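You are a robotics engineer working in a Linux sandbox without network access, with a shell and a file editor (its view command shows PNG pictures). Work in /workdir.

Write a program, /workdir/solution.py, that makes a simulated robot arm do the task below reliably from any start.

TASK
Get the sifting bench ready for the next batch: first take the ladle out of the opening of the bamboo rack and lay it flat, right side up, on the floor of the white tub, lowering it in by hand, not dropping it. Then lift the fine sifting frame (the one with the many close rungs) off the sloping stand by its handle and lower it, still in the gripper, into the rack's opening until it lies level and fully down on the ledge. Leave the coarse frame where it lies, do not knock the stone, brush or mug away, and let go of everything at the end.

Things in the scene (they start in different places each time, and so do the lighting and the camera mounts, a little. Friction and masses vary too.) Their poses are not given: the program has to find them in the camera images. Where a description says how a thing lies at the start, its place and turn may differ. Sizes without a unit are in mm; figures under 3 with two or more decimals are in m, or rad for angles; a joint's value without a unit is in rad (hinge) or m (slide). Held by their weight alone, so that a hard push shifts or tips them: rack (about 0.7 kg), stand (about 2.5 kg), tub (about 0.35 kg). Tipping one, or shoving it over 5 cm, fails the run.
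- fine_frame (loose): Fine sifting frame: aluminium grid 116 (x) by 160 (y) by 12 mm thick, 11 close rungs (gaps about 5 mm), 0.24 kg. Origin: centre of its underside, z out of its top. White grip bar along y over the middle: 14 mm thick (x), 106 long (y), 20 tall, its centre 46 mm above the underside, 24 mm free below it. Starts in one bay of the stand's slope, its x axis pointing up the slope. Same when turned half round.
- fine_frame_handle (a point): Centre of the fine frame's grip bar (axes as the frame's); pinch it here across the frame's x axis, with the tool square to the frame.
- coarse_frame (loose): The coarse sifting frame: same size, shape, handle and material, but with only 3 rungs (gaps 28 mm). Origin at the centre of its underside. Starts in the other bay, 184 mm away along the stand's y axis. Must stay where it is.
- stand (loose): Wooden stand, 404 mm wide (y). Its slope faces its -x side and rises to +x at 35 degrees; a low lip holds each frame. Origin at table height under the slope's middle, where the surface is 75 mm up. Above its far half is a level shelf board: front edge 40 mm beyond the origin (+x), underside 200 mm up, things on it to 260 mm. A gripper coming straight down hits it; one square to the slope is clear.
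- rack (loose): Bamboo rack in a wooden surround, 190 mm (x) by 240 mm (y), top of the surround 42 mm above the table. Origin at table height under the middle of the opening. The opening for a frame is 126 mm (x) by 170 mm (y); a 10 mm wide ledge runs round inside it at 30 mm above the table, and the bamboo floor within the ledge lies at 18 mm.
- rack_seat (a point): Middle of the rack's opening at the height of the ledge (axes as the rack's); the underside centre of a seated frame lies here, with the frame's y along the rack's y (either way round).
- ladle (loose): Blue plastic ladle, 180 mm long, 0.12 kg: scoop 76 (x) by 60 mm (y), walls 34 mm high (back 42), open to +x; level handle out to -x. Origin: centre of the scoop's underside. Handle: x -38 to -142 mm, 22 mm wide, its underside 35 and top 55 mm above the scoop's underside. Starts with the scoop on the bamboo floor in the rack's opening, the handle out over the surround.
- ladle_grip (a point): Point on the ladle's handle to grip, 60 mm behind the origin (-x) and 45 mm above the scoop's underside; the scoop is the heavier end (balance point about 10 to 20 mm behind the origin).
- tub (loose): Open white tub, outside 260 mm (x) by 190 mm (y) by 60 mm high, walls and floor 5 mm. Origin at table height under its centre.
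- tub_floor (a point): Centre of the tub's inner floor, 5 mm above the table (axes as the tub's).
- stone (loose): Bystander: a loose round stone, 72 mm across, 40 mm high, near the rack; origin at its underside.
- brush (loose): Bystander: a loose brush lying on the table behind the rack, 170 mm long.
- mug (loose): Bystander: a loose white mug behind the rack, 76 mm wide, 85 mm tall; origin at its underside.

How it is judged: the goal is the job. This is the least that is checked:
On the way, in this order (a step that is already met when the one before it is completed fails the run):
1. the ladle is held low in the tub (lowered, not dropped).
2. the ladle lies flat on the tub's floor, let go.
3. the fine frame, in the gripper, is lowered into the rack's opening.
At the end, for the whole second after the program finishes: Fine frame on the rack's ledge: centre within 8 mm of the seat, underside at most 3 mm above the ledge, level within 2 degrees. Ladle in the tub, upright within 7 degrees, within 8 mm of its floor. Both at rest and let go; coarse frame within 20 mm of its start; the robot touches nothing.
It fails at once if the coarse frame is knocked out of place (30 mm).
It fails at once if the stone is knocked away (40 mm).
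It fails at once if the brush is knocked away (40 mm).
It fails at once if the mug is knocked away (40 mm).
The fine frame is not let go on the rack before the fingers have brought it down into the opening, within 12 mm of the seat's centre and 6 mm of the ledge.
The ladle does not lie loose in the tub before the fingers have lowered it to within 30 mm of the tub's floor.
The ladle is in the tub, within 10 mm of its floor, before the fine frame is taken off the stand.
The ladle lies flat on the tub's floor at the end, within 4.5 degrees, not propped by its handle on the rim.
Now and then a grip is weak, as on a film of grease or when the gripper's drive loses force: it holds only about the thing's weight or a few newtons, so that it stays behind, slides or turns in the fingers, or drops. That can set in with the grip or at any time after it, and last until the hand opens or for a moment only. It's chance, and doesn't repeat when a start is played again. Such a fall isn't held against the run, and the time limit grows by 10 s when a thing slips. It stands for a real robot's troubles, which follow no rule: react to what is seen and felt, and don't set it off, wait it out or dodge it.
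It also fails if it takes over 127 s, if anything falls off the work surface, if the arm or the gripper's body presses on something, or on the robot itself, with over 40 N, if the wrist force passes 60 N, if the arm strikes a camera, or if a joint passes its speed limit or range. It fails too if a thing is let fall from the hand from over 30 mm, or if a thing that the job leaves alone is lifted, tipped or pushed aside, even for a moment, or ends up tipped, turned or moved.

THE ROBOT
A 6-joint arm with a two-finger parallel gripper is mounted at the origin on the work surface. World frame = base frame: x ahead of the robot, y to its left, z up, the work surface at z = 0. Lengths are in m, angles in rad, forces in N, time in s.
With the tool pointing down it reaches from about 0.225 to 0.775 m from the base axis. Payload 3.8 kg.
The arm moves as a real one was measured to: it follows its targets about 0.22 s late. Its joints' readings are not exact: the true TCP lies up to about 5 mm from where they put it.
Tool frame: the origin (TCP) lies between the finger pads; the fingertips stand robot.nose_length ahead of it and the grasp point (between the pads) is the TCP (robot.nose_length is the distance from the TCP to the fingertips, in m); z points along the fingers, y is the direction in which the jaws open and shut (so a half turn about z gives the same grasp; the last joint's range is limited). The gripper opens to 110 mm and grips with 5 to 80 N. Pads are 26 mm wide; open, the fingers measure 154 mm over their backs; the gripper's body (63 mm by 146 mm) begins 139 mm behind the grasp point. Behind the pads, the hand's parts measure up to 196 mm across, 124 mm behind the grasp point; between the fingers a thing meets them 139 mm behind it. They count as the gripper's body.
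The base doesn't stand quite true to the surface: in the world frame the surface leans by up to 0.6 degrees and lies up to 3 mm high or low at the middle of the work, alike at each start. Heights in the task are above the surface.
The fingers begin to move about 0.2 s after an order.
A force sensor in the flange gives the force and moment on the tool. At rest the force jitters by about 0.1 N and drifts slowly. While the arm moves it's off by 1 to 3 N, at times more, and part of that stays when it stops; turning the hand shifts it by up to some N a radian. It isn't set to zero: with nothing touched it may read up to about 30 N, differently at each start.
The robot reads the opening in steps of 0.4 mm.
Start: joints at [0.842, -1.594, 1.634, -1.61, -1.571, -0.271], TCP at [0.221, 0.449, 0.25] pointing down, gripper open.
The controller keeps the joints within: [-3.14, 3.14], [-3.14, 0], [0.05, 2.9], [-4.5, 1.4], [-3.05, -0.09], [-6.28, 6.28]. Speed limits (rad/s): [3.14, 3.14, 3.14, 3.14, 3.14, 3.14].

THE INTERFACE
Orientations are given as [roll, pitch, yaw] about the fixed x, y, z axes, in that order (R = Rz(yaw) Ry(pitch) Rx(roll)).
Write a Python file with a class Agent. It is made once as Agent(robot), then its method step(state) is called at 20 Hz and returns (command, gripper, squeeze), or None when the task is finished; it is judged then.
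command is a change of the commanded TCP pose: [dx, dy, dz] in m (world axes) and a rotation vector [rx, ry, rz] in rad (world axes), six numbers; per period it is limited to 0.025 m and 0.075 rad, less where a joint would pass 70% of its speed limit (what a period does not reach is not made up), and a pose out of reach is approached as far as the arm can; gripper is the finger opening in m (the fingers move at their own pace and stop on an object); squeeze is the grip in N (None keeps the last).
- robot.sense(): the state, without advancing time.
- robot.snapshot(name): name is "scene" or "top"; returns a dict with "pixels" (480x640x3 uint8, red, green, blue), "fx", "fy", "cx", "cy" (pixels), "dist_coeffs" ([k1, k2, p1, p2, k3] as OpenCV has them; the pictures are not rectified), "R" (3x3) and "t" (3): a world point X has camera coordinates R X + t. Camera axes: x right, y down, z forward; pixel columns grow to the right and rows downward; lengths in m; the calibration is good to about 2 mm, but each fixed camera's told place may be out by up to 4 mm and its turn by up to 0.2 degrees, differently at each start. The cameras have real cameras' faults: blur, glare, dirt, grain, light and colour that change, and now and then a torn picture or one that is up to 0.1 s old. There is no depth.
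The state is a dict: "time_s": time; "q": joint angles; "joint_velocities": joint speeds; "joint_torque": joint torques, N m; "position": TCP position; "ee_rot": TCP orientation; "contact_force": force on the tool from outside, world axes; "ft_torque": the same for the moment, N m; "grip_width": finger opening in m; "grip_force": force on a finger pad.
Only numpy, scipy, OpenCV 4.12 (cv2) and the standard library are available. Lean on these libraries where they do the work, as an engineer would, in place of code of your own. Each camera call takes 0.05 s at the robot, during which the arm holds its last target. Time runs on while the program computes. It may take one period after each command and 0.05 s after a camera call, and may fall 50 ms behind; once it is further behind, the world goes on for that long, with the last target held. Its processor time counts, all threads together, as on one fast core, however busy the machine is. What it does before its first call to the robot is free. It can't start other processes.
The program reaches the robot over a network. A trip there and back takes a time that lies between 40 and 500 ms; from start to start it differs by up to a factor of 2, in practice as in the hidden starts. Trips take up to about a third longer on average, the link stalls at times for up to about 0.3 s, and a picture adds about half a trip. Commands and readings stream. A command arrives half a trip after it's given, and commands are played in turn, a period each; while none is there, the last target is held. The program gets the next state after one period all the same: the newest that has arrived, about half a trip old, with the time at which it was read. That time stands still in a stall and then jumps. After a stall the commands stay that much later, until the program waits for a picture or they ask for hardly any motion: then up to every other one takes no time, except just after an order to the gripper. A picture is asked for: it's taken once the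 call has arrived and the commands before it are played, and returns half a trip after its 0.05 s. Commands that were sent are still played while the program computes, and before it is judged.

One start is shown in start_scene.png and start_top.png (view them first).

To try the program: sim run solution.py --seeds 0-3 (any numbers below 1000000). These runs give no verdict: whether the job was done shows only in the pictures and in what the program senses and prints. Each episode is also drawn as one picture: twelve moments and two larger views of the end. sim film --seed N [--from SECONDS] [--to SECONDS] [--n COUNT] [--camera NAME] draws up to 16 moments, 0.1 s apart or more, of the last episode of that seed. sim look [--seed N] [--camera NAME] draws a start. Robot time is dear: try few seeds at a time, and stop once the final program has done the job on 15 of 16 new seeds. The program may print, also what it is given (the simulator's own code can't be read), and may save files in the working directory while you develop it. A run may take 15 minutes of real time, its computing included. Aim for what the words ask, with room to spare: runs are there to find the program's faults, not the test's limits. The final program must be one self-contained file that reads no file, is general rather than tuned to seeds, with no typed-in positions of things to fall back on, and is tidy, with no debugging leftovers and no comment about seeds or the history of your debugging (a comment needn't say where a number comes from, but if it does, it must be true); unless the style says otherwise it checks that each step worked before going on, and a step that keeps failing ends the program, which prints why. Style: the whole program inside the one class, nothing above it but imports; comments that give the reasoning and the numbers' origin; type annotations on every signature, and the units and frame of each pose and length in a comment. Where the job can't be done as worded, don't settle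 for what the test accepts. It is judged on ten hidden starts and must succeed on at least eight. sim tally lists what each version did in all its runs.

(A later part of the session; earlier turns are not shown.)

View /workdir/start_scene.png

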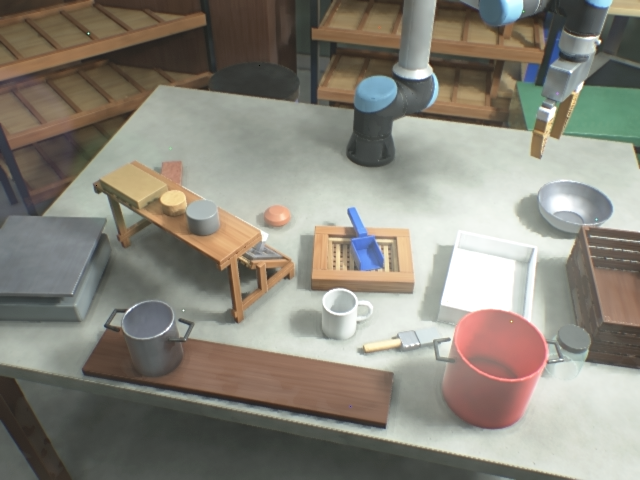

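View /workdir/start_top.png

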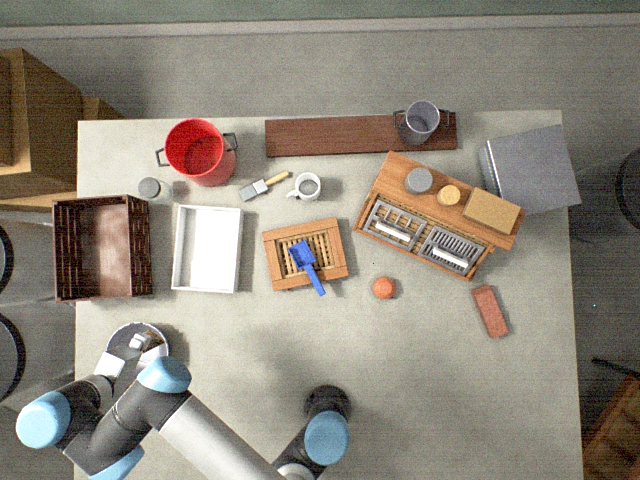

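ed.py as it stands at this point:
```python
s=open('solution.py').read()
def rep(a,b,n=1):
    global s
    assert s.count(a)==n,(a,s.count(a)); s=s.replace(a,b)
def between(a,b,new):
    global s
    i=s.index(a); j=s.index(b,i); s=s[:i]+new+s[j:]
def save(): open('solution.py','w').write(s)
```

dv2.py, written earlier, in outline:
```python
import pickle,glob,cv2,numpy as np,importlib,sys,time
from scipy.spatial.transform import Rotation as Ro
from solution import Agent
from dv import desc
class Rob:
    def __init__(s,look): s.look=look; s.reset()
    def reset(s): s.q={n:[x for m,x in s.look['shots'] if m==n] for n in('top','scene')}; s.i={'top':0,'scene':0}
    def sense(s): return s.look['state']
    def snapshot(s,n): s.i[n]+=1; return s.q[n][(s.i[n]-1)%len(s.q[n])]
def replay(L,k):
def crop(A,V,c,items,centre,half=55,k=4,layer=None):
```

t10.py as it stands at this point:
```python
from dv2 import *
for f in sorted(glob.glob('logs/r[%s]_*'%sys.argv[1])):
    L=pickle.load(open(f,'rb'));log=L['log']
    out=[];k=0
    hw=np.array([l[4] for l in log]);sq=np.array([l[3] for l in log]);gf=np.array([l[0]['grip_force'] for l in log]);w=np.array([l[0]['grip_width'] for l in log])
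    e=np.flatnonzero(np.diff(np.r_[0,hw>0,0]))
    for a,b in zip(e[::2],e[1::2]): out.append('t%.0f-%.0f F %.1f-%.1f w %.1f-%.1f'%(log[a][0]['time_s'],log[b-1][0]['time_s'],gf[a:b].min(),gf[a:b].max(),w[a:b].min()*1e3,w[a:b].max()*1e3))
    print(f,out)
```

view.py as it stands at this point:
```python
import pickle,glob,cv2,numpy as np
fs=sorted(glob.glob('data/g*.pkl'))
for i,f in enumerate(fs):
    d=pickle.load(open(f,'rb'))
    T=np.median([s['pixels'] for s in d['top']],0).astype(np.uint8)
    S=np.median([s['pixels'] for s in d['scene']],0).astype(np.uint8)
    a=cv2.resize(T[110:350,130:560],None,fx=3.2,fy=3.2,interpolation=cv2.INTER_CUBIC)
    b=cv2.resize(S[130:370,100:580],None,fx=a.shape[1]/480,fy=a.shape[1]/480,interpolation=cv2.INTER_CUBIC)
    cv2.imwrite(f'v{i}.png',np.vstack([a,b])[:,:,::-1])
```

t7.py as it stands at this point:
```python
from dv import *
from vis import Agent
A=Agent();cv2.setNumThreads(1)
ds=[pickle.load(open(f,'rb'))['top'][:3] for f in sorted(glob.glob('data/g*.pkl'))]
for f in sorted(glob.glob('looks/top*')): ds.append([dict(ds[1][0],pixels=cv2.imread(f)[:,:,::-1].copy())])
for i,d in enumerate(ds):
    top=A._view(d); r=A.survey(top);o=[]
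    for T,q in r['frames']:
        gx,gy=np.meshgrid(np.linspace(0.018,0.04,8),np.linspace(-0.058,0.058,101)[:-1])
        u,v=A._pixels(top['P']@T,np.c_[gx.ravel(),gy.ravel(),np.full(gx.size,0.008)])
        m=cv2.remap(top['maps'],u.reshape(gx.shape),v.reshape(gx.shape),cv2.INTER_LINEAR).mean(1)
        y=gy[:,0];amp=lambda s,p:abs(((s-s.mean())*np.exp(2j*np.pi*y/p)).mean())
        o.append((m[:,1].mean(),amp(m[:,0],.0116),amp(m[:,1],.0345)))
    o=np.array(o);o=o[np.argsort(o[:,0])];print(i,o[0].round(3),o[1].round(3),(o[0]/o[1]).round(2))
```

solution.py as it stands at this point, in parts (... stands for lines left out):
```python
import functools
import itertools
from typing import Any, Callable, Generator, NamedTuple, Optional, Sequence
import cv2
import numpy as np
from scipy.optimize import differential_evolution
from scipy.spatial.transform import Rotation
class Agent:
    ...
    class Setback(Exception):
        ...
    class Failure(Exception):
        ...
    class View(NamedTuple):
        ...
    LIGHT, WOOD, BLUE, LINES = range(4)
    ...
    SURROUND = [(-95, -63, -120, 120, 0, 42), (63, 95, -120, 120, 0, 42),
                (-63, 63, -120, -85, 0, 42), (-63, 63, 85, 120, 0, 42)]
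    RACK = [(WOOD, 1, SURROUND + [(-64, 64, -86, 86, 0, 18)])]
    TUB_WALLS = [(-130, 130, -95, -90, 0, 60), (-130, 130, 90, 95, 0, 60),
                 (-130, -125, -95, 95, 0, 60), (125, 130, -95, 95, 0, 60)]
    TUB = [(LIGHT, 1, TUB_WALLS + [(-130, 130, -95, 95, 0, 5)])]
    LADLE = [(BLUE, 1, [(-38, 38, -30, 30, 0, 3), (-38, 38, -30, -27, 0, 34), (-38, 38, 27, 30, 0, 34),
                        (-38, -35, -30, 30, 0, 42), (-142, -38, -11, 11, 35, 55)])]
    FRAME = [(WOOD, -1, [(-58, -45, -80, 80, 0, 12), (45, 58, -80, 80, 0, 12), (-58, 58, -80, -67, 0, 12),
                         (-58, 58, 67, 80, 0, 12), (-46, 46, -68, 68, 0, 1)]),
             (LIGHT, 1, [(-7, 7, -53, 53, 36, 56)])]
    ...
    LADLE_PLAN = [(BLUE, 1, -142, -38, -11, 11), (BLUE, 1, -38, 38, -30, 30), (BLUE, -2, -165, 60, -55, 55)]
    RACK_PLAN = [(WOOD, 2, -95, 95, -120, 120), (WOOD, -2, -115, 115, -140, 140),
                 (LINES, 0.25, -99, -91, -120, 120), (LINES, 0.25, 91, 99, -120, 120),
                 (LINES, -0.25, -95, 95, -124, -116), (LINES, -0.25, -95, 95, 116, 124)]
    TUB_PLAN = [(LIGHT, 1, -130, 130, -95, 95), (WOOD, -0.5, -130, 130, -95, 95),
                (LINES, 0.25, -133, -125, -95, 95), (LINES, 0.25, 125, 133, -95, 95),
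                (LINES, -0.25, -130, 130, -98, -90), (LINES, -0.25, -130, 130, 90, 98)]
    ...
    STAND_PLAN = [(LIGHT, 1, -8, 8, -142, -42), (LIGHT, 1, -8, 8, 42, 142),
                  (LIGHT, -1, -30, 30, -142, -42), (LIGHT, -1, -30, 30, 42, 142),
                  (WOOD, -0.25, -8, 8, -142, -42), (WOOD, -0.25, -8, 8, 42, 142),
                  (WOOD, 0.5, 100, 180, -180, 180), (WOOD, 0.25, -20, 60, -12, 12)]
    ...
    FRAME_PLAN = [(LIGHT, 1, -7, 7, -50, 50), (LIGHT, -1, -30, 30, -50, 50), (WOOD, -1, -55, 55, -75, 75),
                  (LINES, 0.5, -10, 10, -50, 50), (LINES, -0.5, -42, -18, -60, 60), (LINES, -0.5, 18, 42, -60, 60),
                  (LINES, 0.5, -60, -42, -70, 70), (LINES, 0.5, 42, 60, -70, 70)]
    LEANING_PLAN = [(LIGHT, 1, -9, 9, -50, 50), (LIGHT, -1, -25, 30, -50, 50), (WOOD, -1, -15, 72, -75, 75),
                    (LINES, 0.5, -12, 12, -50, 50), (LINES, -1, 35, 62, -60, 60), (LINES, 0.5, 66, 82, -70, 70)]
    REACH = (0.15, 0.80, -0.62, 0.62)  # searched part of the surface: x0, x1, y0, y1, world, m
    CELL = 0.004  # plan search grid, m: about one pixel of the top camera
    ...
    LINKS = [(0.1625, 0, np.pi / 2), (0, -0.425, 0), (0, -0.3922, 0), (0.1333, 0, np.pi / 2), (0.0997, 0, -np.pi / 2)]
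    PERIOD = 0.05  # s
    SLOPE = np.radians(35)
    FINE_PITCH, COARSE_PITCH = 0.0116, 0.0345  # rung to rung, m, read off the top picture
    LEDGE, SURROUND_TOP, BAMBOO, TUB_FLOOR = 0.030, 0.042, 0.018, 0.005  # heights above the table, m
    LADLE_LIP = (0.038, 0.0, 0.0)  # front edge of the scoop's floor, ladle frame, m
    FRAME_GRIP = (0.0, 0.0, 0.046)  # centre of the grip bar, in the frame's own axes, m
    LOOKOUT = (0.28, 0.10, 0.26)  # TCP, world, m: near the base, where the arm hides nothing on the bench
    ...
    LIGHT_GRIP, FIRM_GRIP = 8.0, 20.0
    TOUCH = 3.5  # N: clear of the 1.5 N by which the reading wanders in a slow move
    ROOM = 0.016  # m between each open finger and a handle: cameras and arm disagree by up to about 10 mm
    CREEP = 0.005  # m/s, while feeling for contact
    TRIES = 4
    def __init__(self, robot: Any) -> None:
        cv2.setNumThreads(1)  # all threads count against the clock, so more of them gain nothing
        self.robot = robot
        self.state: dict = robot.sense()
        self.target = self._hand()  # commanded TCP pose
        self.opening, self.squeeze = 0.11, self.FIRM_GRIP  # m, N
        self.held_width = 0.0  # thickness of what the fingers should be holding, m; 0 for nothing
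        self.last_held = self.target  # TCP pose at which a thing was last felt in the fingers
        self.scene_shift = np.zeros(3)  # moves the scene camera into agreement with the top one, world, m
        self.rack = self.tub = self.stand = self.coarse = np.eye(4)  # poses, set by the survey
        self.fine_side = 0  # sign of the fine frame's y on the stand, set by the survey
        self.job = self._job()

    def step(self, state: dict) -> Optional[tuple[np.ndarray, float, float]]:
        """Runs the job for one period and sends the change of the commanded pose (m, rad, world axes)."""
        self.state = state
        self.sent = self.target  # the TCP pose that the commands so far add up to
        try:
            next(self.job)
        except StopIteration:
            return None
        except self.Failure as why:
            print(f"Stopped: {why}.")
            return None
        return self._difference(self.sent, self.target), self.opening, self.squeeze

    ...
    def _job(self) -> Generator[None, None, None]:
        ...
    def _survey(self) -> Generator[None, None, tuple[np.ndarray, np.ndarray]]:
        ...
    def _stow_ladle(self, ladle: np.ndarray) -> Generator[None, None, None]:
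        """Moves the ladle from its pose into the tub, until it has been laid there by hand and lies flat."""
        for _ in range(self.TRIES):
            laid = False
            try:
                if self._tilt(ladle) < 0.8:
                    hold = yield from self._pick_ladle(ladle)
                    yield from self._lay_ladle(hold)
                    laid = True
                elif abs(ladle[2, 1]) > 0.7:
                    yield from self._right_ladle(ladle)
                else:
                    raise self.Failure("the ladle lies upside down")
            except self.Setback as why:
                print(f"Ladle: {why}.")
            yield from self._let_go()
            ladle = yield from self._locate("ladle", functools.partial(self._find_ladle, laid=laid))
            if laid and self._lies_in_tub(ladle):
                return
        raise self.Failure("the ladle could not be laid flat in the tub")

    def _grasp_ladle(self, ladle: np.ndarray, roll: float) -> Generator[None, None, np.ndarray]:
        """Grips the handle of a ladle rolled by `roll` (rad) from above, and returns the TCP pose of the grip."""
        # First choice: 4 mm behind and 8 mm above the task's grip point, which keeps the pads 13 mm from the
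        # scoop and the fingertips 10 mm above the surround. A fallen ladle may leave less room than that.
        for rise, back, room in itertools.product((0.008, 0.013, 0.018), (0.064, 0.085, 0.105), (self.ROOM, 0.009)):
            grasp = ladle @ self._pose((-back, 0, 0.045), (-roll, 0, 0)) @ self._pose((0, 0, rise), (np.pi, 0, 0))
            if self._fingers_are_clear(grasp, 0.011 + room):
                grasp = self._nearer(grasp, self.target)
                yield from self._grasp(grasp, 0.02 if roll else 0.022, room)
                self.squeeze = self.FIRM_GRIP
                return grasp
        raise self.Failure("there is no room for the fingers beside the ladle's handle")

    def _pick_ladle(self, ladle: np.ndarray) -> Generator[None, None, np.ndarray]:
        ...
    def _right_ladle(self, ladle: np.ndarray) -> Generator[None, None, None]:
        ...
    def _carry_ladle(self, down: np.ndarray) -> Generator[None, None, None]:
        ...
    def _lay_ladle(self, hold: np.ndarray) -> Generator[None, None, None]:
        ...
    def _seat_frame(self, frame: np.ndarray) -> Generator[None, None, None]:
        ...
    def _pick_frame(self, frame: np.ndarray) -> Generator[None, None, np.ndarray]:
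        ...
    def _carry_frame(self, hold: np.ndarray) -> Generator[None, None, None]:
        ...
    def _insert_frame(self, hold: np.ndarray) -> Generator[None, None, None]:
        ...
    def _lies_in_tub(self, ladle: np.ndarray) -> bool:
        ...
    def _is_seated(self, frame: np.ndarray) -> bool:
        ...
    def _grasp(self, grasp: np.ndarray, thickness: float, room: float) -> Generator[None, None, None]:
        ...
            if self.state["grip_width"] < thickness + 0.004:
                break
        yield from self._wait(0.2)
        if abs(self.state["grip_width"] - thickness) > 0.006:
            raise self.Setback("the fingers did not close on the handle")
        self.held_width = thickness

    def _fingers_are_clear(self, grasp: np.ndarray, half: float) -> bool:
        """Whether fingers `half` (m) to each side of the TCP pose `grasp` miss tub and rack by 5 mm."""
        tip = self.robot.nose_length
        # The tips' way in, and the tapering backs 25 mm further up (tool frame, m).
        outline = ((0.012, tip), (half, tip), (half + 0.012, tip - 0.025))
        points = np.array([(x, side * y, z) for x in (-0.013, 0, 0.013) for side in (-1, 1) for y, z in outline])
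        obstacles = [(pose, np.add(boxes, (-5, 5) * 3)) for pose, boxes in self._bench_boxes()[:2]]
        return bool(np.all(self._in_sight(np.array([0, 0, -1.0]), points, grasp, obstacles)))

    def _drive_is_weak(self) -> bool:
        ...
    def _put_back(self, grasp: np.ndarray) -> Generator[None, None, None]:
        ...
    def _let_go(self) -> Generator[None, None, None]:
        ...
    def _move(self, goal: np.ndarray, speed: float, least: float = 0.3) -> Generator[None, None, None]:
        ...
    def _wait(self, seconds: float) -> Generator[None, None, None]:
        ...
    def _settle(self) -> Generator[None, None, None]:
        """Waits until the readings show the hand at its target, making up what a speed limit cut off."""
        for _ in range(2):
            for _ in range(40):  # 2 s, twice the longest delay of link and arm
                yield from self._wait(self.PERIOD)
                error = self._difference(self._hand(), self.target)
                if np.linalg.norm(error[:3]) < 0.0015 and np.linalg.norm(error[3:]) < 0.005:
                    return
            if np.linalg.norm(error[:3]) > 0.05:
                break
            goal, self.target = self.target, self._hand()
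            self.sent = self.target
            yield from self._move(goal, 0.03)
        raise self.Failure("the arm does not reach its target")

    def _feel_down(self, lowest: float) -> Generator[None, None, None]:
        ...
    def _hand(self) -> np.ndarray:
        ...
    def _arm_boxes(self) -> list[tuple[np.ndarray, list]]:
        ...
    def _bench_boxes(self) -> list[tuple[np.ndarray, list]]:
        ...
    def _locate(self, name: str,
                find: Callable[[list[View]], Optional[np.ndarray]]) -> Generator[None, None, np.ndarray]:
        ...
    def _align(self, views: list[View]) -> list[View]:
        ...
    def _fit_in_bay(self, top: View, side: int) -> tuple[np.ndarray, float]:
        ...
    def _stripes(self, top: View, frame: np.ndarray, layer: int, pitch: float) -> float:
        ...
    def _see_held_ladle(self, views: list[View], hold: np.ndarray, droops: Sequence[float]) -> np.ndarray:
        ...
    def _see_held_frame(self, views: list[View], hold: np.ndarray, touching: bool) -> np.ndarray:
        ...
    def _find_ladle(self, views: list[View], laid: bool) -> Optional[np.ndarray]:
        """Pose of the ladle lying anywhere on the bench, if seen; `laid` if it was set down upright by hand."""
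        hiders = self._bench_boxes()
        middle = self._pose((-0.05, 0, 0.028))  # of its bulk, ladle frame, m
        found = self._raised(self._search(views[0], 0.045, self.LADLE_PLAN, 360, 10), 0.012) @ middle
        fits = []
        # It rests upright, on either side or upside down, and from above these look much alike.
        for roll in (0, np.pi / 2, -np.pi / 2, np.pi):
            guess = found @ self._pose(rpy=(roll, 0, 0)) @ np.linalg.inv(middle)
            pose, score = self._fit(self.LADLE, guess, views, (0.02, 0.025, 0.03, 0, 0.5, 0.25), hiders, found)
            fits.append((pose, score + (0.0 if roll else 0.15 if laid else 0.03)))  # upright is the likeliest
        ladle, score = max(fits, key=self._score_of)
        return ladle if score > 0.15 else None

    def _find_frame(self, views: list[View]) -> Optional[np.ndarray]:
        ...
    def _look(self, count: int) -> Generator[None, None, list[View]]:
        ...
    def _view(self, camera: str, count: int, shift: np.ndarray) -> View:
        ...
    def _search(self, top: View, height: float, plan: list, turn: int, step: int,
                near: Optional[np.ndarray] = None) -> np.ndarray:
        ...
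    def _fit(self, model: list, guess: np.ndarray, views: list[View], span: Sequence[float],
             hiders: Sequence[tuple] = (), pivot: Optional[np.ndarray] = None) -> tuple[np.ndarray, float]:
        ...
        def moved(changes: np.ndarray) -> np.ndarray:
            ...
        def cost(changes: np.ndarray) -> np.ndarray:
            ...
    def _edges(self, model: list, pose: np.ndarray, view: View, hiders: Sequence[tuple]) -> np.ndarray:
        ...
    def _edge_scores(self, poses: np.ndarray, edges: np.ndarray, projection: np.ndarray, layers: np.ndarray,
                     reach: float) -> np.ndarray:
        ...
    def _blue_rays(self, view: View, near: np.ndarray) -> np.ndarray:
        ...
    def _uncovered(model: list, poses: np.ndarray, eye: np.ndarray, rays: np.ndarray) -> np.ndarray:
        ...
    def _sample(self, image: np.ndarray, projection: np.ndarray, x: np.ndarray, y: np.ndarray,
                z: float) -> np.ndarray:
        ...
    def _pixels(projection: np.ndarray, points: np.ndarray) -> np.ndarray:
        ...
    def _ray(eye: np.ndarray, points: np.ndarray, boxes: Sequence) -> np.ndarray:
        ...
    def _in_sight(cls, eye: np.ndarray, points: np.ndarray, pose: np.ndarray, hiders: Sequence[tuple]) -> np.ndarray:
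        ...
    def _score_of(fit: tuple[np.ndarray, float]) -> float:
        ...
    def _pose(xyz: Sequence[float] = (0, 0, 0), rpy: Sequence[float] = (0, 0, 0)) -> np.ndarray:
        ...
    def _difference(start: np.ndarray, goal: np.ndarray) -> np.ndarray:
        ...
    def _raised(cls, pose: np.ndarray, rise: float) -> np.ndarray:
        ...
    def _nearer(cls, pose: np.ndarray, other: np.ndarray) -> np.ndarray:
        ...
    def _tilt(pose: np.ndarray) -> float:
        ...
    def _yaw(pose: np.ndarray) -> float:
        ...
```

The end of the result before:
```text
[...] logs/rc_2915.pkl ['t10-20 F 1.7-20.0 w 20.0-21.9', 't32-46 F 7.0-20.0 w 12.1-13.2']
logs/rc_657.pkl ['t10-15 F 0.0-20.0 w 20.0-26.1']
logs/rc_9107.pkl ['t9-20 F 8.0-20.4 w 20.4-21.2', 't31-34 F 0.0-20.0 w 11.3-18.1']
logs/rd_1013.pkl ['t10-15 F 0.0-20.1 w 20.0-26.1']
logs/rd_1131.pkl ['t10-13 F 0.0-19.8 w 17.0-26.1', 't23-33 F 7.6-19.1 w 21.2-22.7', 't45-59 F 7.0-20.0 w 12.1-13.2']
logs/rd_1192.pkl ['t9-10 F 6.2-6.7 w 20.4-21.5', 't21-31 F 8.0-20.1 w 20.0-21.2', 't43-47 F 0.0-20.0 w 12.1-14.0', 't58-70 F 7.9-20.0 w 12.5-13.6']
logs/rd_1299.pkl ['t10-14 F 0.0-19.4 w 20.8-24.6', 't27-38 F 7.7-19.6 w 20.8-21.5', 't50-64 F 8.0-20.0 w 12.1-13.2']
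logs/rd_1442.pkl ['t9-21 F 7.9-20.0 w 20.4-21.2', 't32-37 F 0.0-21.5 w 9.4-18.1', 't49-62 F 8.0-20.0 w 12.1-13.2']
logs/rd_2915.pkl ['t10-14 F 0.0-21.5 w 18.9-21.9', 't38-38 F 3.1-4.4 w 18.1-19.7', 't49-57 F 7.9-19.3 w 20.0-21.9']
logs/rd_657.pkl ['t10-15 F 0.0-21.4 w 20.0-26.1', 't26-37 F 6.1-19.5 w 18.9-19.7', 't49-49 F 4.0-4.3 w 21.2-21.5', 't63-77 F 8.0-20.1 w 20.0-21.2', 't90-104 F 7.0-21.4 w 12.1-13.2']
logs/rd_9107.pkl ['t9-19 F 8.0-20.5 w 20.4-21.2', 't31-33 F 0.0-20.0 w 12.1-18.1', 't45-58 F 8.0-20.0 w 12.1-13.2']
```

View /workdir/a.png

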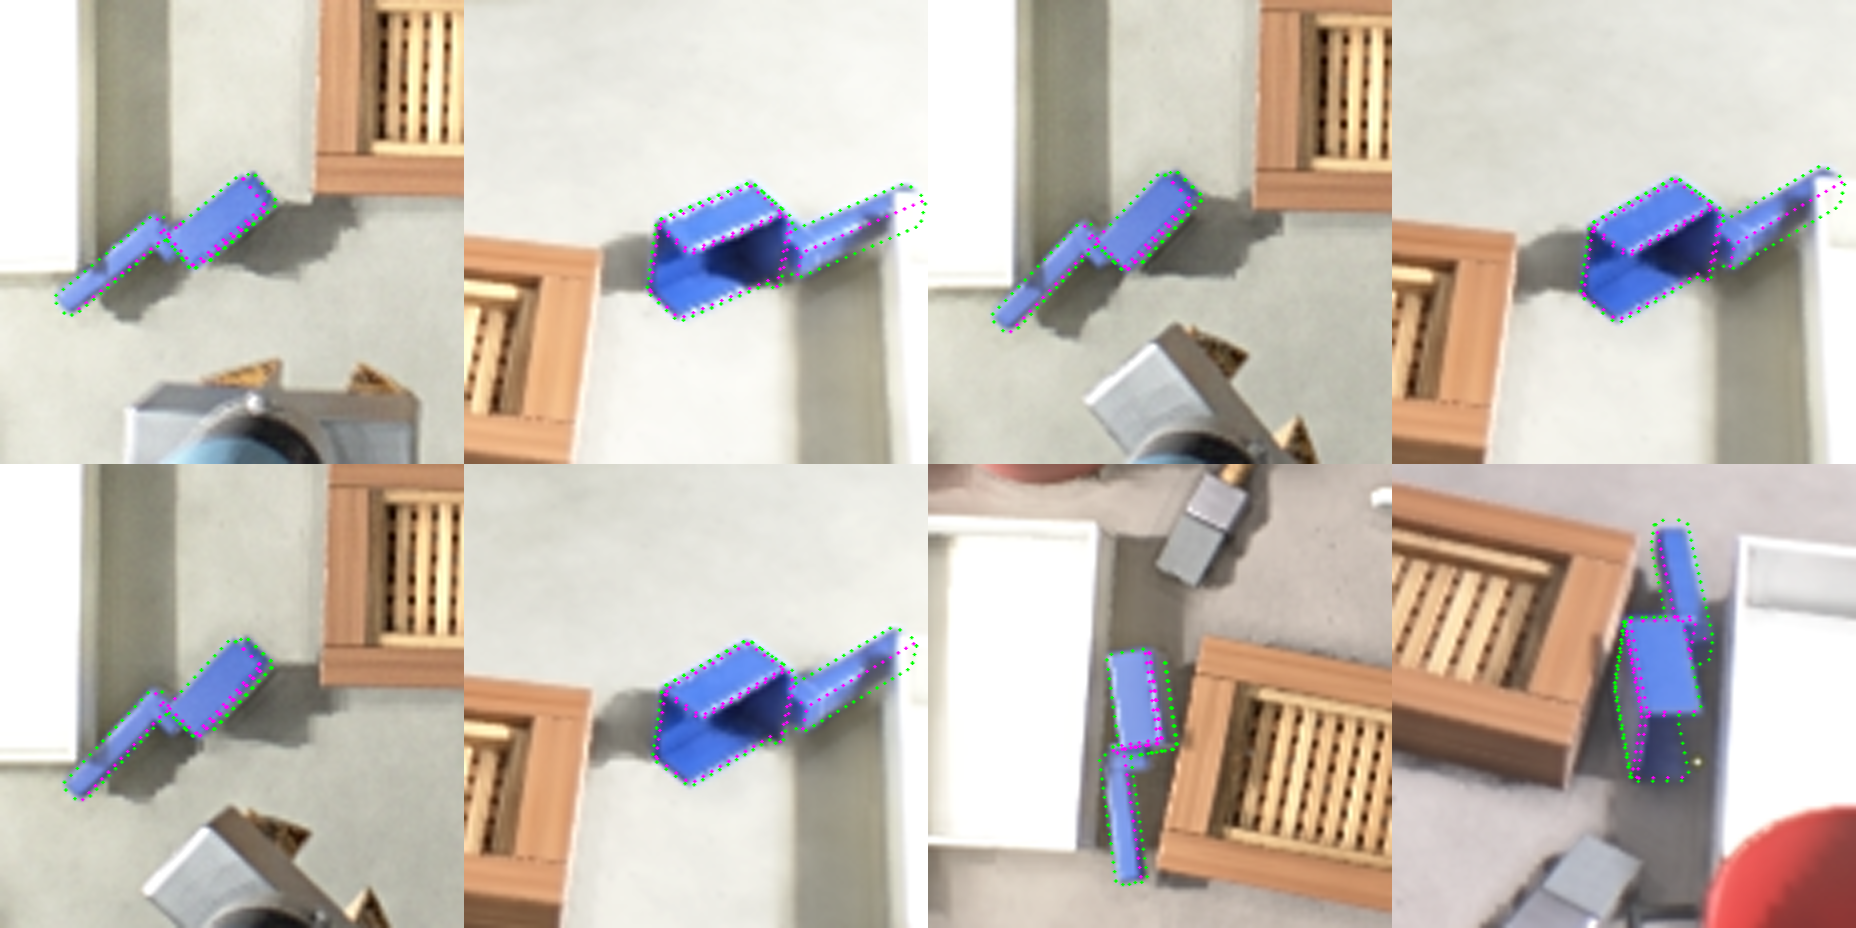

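```bash
cd /workdir; python3 - <<'E'
from ed import *
rep("    TRIES = 4\n","    TRIES = 6  # a try takes 12 s or more, so the time limit leaves room for no more\n")
rep('''                    yield from self._lay_ladle(hold)
                    laid = True
''','''                    yield from self._lay_ladle(hold)
''')
rep('''            laid = False
            try:
                if self._tilt(ladle)''','''            try:
                if self._tilt(ladle)''')
rep('''                    raise self.Failure("the ladle lies upside down")
            except self.Setback as why:
                print(f"Ladle: {why}.")
''','''                    raise self.Failure("the ladle lies upside down")
                laid = True
            except self.Setback as why:
                print(f"Ladle: {why}.")
                laid = False
''')
rep('''        # It rests upright, on either side or upside down, and from above these look much alike.
        for roll in (0, np.pi / 2, -np.pi / 2, np.pi):
''','''        # It rests upright or on either side; only a fall leaves it upside down. That pose has nearly the
        # outline of the upright one, and has to fit clearly better to be believed.
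        for roll, doubt in [(0, 0), (np.pi / 2, 0), (-np.pi / 2, 0)] + ([] if laid else [(np.pi, 0.06)]):
''')
rep("fits.append((pose, score + (0.0 if roll else 0.15 if laid else 0.03)))  # upright is the likeliest","fits.append((pose, score - doubt))")
rep("`laid` if it was set down upright by hand","`laid` if it was set down by hand")
rep('''        for rise, back, room in itertools.product((0.008, 0.013, 0.018), (0.064, 0.085, 0.105), (self.ROOM, 0.009)):
''','''        for margin, rise, back, room in itertools.product((0.01, 0.005, 0.0), (0.008, 0.013, 0.018),
                                                          (0.064, 0.085, 0.105), (self.ROOM, 0.009)):  # all m
''')
rep("self._fingers_are_clear(grasp, 0.011 + room)","self._fingers_are_clear(grasp, 0.011 + room, margin)")
rep('''half: float) -> bool:
        """Whether fingers `half` (m) to each side of the TCP pose `grasp` miss tub and rack by 5 mm."""''','''half: float, margin: float) -> bool:
        """Whether fingers `half` (m) to each side of the TCP pose `grasp` miss tub and rack.

        They must pass `margin` (m) beside them or stay 5 mm above them.
        """''')
rep('''        # The tips' way in, and the tapering backs 25 mm further up (tool frame, m).
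        outline = ((0.012, tip), (half, tip), (half + 0.012, tip - 0.025))
        points = np.array([(x, side * y, z) for x in (-0.013, 0, 0.013) for side in (-1, 1) for y, z in outline])
        obstacles = [(pose, np.add(boxes, (-5, 5) * 3)) for pose, boxes in self._bench_boxes()[:2]]
''','''        # The tips' way in, and the tapering backs 25 mm further up (y and z in the tool frame, m).
        outline = [(y, tip) for y in np.linspace(0.01, half + 0.002, 5)] + [(half + 0.008, tip - 0.025)]
        points = np.array([(x, side * y, z) for x in (-0.013, 0, 0.013) for side in (-1, 1) for y, z in outline])
        growth = (-1000 * margin, 1000 * margin) * 2 + (0, 5)  # mm
        obstacles = [(self.tub, np.add(self.TUB_WALLS, growth)), (self.rack, np.add(self.SURROUND, growth))]
''')
rep('''        self.target = self._hand()  # commanded TCP pose
''','''        self.target = self._hand()  # commanded TCP pose
        self.sent = self.target  # TCP pose that the commands sent so far add up to
''')
rep("self.sent = self.target  # the TCP pose that the commands so far add up to","self.sent = self.target")
save()
E
cat > t17.py <<'E'
from dv2 import *
for f in sorted(glob.glob('logs/r[%s]_*'%sys.argv[1])):
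    L=load(f[5:-4]);v=np.array([l[0]['joint_velocities'] for l in L['log']]);i,j=np.unravel_index(np.abs(v).argmax(),v.shape)
    T=np.array([l[1][:3,3] for l in L['log']]);ts=np.array([l[0]['time_s'] for l in L['log']])
    e=[np.linalg.norm(T[min(np.searchsorted(ts,k['state']['time_s']),len(T)-1)-3]-k['state']['position'])*1000 for k in L['looks']]
    q=np.array([l[0]['q'] for l in L['log']])
    print(f,'peak %.2f joint %d t %.1f'%(abs(v[i,j])/3.14,j,ts[i]),T[i].round(2),'look err',np.round(e,1).max(),'qmin',q.min(0),'qmax',q.max(0))
E
python3 t17.py bd
cat > t18.py <<'E'
from dv2 import *
cv2.setNumThreads(1)
base=pickle.load(open(sorted(glob.glob('data/g*.pkl'))[1],'rb'))
for f in sorted(glob.glob('looks/top*')):
    sh=dict(base['top'][0],pixels=cv2.imread(f)[:,:,::-1].copy())
    A=Agent(Rob(dict(shots=[('top',sh),('scene',sh)],state=base['st'])))
    qs=[];fit=A._fit
    def w(m,*a,**k):
        r=fit(m,*a,**k);qs.append(round(r[1],2));return r
    A._fit=w
    g=A._survey()
    try:
        while 1: next(g)
    except StopIteration as e:
        l,fr=e.value;d=np.linalg.inv(A.rack)@l
        h=[];og=A._grasp
        def gg(grasp,t,room): h.append((desc(np.linalg.inv(l)@grasp)[:3],room)); yield
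        A._grasp=gg;list(A._grasp_ladle(l,0.))
        print(f,qs,desc(d)[:2],A.fine_side,h)
    except A.Failure as e: print(f,e,qs[:7])
E
export OMP_NUM_THREADS=1 OPENBLAS_NUM_THREADS=1; python3 t18.py
```

```text
logs/rb_1013.pkl peak 0.48 joint 3 t 36.3 [ 0.48 -0.05  0.13] look err 1.2 qmin [-0.47 -2.12  1.28 -2.92 -1.74 -1.53] qmax [ 0.84 -1.09  2.19 -1.42 -1.57  0.45]
logs/rb_1131.pkl peak 0.63 joint 5 t 6.1 [0.42 0.09 0.16] look err 1.2 qmin [-1.04 -2.13  1.51 -2.84 -1.64 -5.24] qmax [ 0.84 -1.25  2.23 -1.42 -1.23 -0.27]
logs/rb_1192.pkl peak 0.59 joint 5 t 5.1 [0.38 0.18 0.18] look err 1.2 qmin [-0.77 -2.12  1.58 -2.84 -1.65 -5.22] qmax [ 0.84 -1.29  2.22 -1.42 -1.24 -0.27]
logs/rb_1299.pkl peak 0.61 joint 5 t 5.8 [0.42 0.16 0.16] look err 1.2 qmin [-1.05 -2.14  1.43 -2.88 -1.67 -5.11] qmax [ 0.84 -1.2   2.31 -1.42 -1.31 -0.27]
logs/rb_1442.pkl peak 0.56 joint 5 t 5.7 [0.43 0.12 0.16] look err 1.2 qmin [-0.6  -2.12  1.58 -2.91 -1.69 -4.99] qmax [ 0.84 -1.29  2.18 -1.42 -1.45 -0.27]
logs/rb_2915.pkl peak 0.48 joint 5 t 28.9 [ 0.48 -0.29  0.19] look err 1.2 qmin [-0.95 -2.12  1.48 -2.87 -1.65 -1.96] qmax [ 0.84 -1.23  2.22 -1.42 -1.31  0.49]
logs/rb_657.pkl peak 0.53 joint 5 t 30.0 [ 0.38 -0.33  0.19] look err 1.3 qmin [-1.18 -2.18  1.49 -2.88 -1.67 -2.  ] qmax [ 0.84 -1.23  2.34 -1.42 -1.29  0.49]
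logs/rb_9107.pkl peak 0.52 joint 5 t 5.1 [0.41 0.16 0.16] look err 1.2 qmin [-0.71 -2.12  1.26 -2.91 -1.68 -4.98] qmax [ 0.84 -1.08  2.36 -1.42 -1.39 -0.27]
logs/rd_1013.pkl peak 0.29 joint 1 t 19.1 [0.28 0.1  0.26] look err 0.1 qmin [-0.12 -2.12  1.26 -2.09 -1.57 -0.27] qmax [ 0.84 -1.17  2.14 -1.42 -1.57  0.45]
logs/rd_1131.pkl peak 0.63 joint 5 t 6.1 [0.42 0.1  0.17] look err 1.2 qmin [-1.04 -2.13  1.5  -2.84 -1.64 -5.24] qmax [ 0.84 -1.24  2.23 -1.42 -1.23 -0.27]
logs/rd_1192.pkl peak 0.59 joint 5 t 5.4 [0.41 0.14 0.17] look err 1.2 qmin [-0.77 -2.12  1.58 -2.84 -1.65 -5.22] qmax [ 0.84 -1.29  2.22 -1.42 -1.24 -0.27]
logs/rd_1299.pkl peak 0.61 joint 5 t 5.9 [0.42 0.16 0.16] look err 1.2 qmin [-1.05 -2.14  1.42 -2.88 -1.67 -5.11] qmax [ 0.84 -1.2   2.31 -1.42 -1.31 -0.27]
logs/rd_1442.pkl peak 0.57 joint 5 t 5.7 [0.43 0.12 0.16] look err 1.1 qmin [-0.6  -2.12  1.58 -2.91 -1.69 -4.99] qmax [ 0.84 -1.29  2.18 -1.42 -1.45 -0.27]
logs/rd_2915.pkl peak 0.57 joint 5 t 21.1 [0.35 0.27 0.13] look err 0.2 qmin [-0.25 -2.12  1.63 -2.62 -1.59 -0.27] qmax [ 0.84 -1.24  2.19 -1.42 -0.79  1.22]
logs/rd_657.pkl peak 0.49 joint 5 t 85.6 [ 0.38 -0.32  0.19] look err 1.3 qmin [-1.18 -2.18  1.37 -2.88 -1.67 -2.  ] qmax [ 0.84 -1.15  2.34 -1.37 -0.79  3.35]
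logs/rd_9107.pkl peak 0.53 joint 5 t 5.2 [0.41 0.16 0.16] look err 1.1 qmin [-0.83 -2.28  1.26 -3.15 -1.68 -5.06] qmax [ 0.84 -1.08  2.65 -1.42 -1.31 -0.27]
looks/top100.png [0.43, 0.43, 0.43, 0.4, 0.68, 0.48, 0.54] [3.7, -4.6] 1 [([-64.0, -0.0, 53.0], 0.016)]
looks/top101.png the things on the bench could not be made out [0.41, 0.41, 0.41, 0.37, 0.68, 0.43, 0.51]
looks/top102.png [0.48, 0.48, 0.48, 0.38, 0.56, 0.45, 0.52] [-4.6, 4.3] 1 [([-64.0, -0.0, 53.0], 0.016)]
looks/top103.png [0.4, 0.4, 0.4, 0.31, 0.54, 0.42, 0.51] [2.7, -1.6] -1 [([-64.0, 0.0, 53.0], 0.016)]
looks/top104.png [0.47, 0.47, 0.47, 0.39, 0.74, 0.49, 0.56] [0.1, 7.8] -1 [([-64.0, 0.0, 53.0], 0.016)]
looks/top105.png [0.35, 0.35, 0.35, 0.23, 0.47, 0.43, 0.49] [1.2, 14.6] -1 [([-64.0, 0.0, 53.0], 0.016)]
looks/top106.png [0.52, 0.52, 0.52, 0.5, 0.72, 0.5, 0.57] [-1.3, 7.4] -1 [([-64.0, -0.0, 53.0], 0.016)]
looks/top107.png [0.49, 0.49, 0.49, 0.42, 0.6, 0.44, 0.52] [0.9, -4.9] -1 [([-64.0, 0.0, 53.0], 0.016)]
looks/top108.png [0.34, 0.34, 0.34, 0.35, 0.65, 0.42, 0.48] [2.4, -11.1] -1 [([-64.0, -0.0, 53.0], 0.016)]
looks/top109.png [0.38, 0.38, 0.38, 0.22, 0.57, 0.44, 0.49] [-0.8, 21.1] 1 [([-64.0, 0.0, 53.0], 0.016)]
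looks/top110.png [0.44, 0.44, 0.44, 0.34, 0.57, 0.45, 0.51] [4.1, -0.2] 1 [([-64.0, 0.0, 53.0], 0.016)]
looks/top111.png [0.49, 0.49, 0.49, 0.45, 0.68, 0.5, 0.56] [-2.5, 12.8] 1 [([-64.0, -0.0, 53.0], 0.016)]
looks/top112.png [0.49, 0.49, 0.49, 0.4, 0.59, 0.49, 0.58] [-3.5, -11.6] -1 [([-64.0, 0.0, 53.0], 0.016)]
looks/top113.png [0.43, 0.43, 0.43, 0.43, 0.61, 0.46, 0.54] [1.2, 2.5] -1 [([-64.0, 0.0, 53.0], 0.016)]
looks/top114.png [0.41, 0.41, 0.41, 0.47, 0.66, 0.5, 0.57] [1.4, -4.4] -1 [([-64.0, -0.0, 53.0], 0.016)]
looks/top115.png [0.32, 0.31, 0.31, 0.32, 0.46, 0.42, 0.47] [-3.6, -3.4] 1 [([-64.0, 0.0, 53.0], 0.016)]
looks/top116.png [0.23, 0.23, 0.23, 0.09, 0.36, 0.33, 0.33] [1.6, -12.8] 1 [([-64.0, 0.0, 53.0], 0.016)]
looks/top117.png [0.49, 0.49, 0.49, 0.38, 0.67, 0.51, 0.57] [1.4, -4.5] 1 [([-64.0, 0.0, 53.0], 0.016)]
looks/top118.png [0.28, 0.28, 0.28, 0.15, 0.41, 0.37, 0.42] [1.8, -15.1] 1 [([-64.0, 0.0, 53.0], 0.016)]
looks/top119.png [0.42, 0.42, 0.42, 0.26, 0.49, 0.41, 0.46] [-4.1, 11.6] 1 [([-64.0, 0.0, 53.0], 0.016)]
looks/top120.png [0.43, 0.43, 0.43, 0.38, 0.62, 0.48, 0.55] [-0.5, -4.5] 1 [([-64.0, 0.0, 53.0], 0.016)]
looks/top121.png [0.47, 0.47, 0.47, 0.43, 0.6, 0.49, 0.59] [-2.3, 13.8] -1 [([-64.0, 0.0, 53.0], 0.016)]
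looks/top122.png [0.44, 0.44, 0.44, 0.45, 0.67, 0.47, 0.55] [-2.9, 18.7] 1 [([-64.0, 0.0, 53.0], 0.016)]
looks/top123.png [0.4, 0.4, 0.4, 0.5, 0.62, 0.4, 0.43] [-3.8, -0.2] 1 [([-64.0, -0.0, 53.0], 0.016)]
looks/top124.png [0.41, 0.41, 0.41, 0.36, 0.64, 0.46, 0.52] [-1.6, 12.7] 1 [([-64.0, -0.0, 53.0], 0.016)]
looks/top125.png [0.3, 0.3, 0.3, 0.29, 0.4, 0.38, 0.43] [2.3, 18.7] -1 [([-64.0, 0.0, 53.0], 0.016)]
looks/top126.png [0.46, 0.46, 0.46, 0.35, 0.59, 0.48, 0.56] [2.1, -1.1] -1 [([-64.0, 0.0, 53.0], 0.016)]
looks/top127.png [0.41, 0.41, 0.41, 0.36, 0.59, 0.4, 0.46] [1.3, 14.4] 1 [([-64.0, 0.0, 53.0], 0.016)]
looks/top128.png [0.46, 0.46, 0.46, 0.41, 0.61, 0.45, 0.53] [3.2, 1.3] -1 [([-64.0, 0.0, 53.0], 0.016)]
looks/top129.png [0.42, 0.42, 0.42, 0.37, 0.61, 0.46, 0.53] [0.9, 17.8] -1 [([-64.0, 0.0, 53.0], 0.016)]
looks/top130.png [0.48, 0.48, 0.48, 0.36, 0.57, 0.46, 0.55] [-1.2, 4.5] -1 [([-64.0, -0.0, 53.0], 0.016)]
looks/top131.png [0.48, 0.48, 0.48, 0.44, 0.59, 0.48, 0.53] [-2.4, 8.2] 1 [([-64.0, 0.0, 53.0], 0.016)]
looks/top132.png [0.43, 0.43, 0.43, 0.36, 0.58, 0.46, 0.51] [1.9, -13.5] 1 [([-64.0, -0.0, 53.0], 0.016)]
looks/top133.png [0.47, 0.47, 0.47, 0.49, 0.7, 0.48, 0.55] [1.3, -10.3] -1 [([-64.0, 0.0, 53.0], 0.016)]
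looks/top134.png [0.41, 0.41, 0.41, 0.39, 0.56, 0.45, 0.52] [-3.5, -2.2] 1 [([-64.0, 0.0, 53.0], 0.016)]
looks/top135.png [0.45, 0.45, 0.45, 0.35, 0.72, 0.45, 0.52] [-0.2, -14.0] 1 [([-64.0, -0.0, 53.0], 0.016)]
looks/top136.png [0.49, 0.49, 0.49, 0.36, 0.64, 0.5, 0.53] [2.4, -18.3] 1 [([-64.0, 0.0, 53.0], 0.016)]
looks/top137.png [0.43, 0.43, 0.43, 0.43, 0.71, 0.48, 0.53] [3.4, -1.7] 1 [([-64.0, 0.0, 53.0], 0.016)]
looks/top138.png [0.47, 0.47, 0.47, 0.38, 0.62, 0.49, 0.53] [-4.4, 14.6] 1 [([-64.0, 0.0, 53.0], 0.016)]
looks/top139.png [0.4, 0.4, 0.4, 0.4, 0.68, 0.44, 0.47] [5.9, 20.7] 1 [([-64.0, 0.0, 53.0], 0.016)]
```

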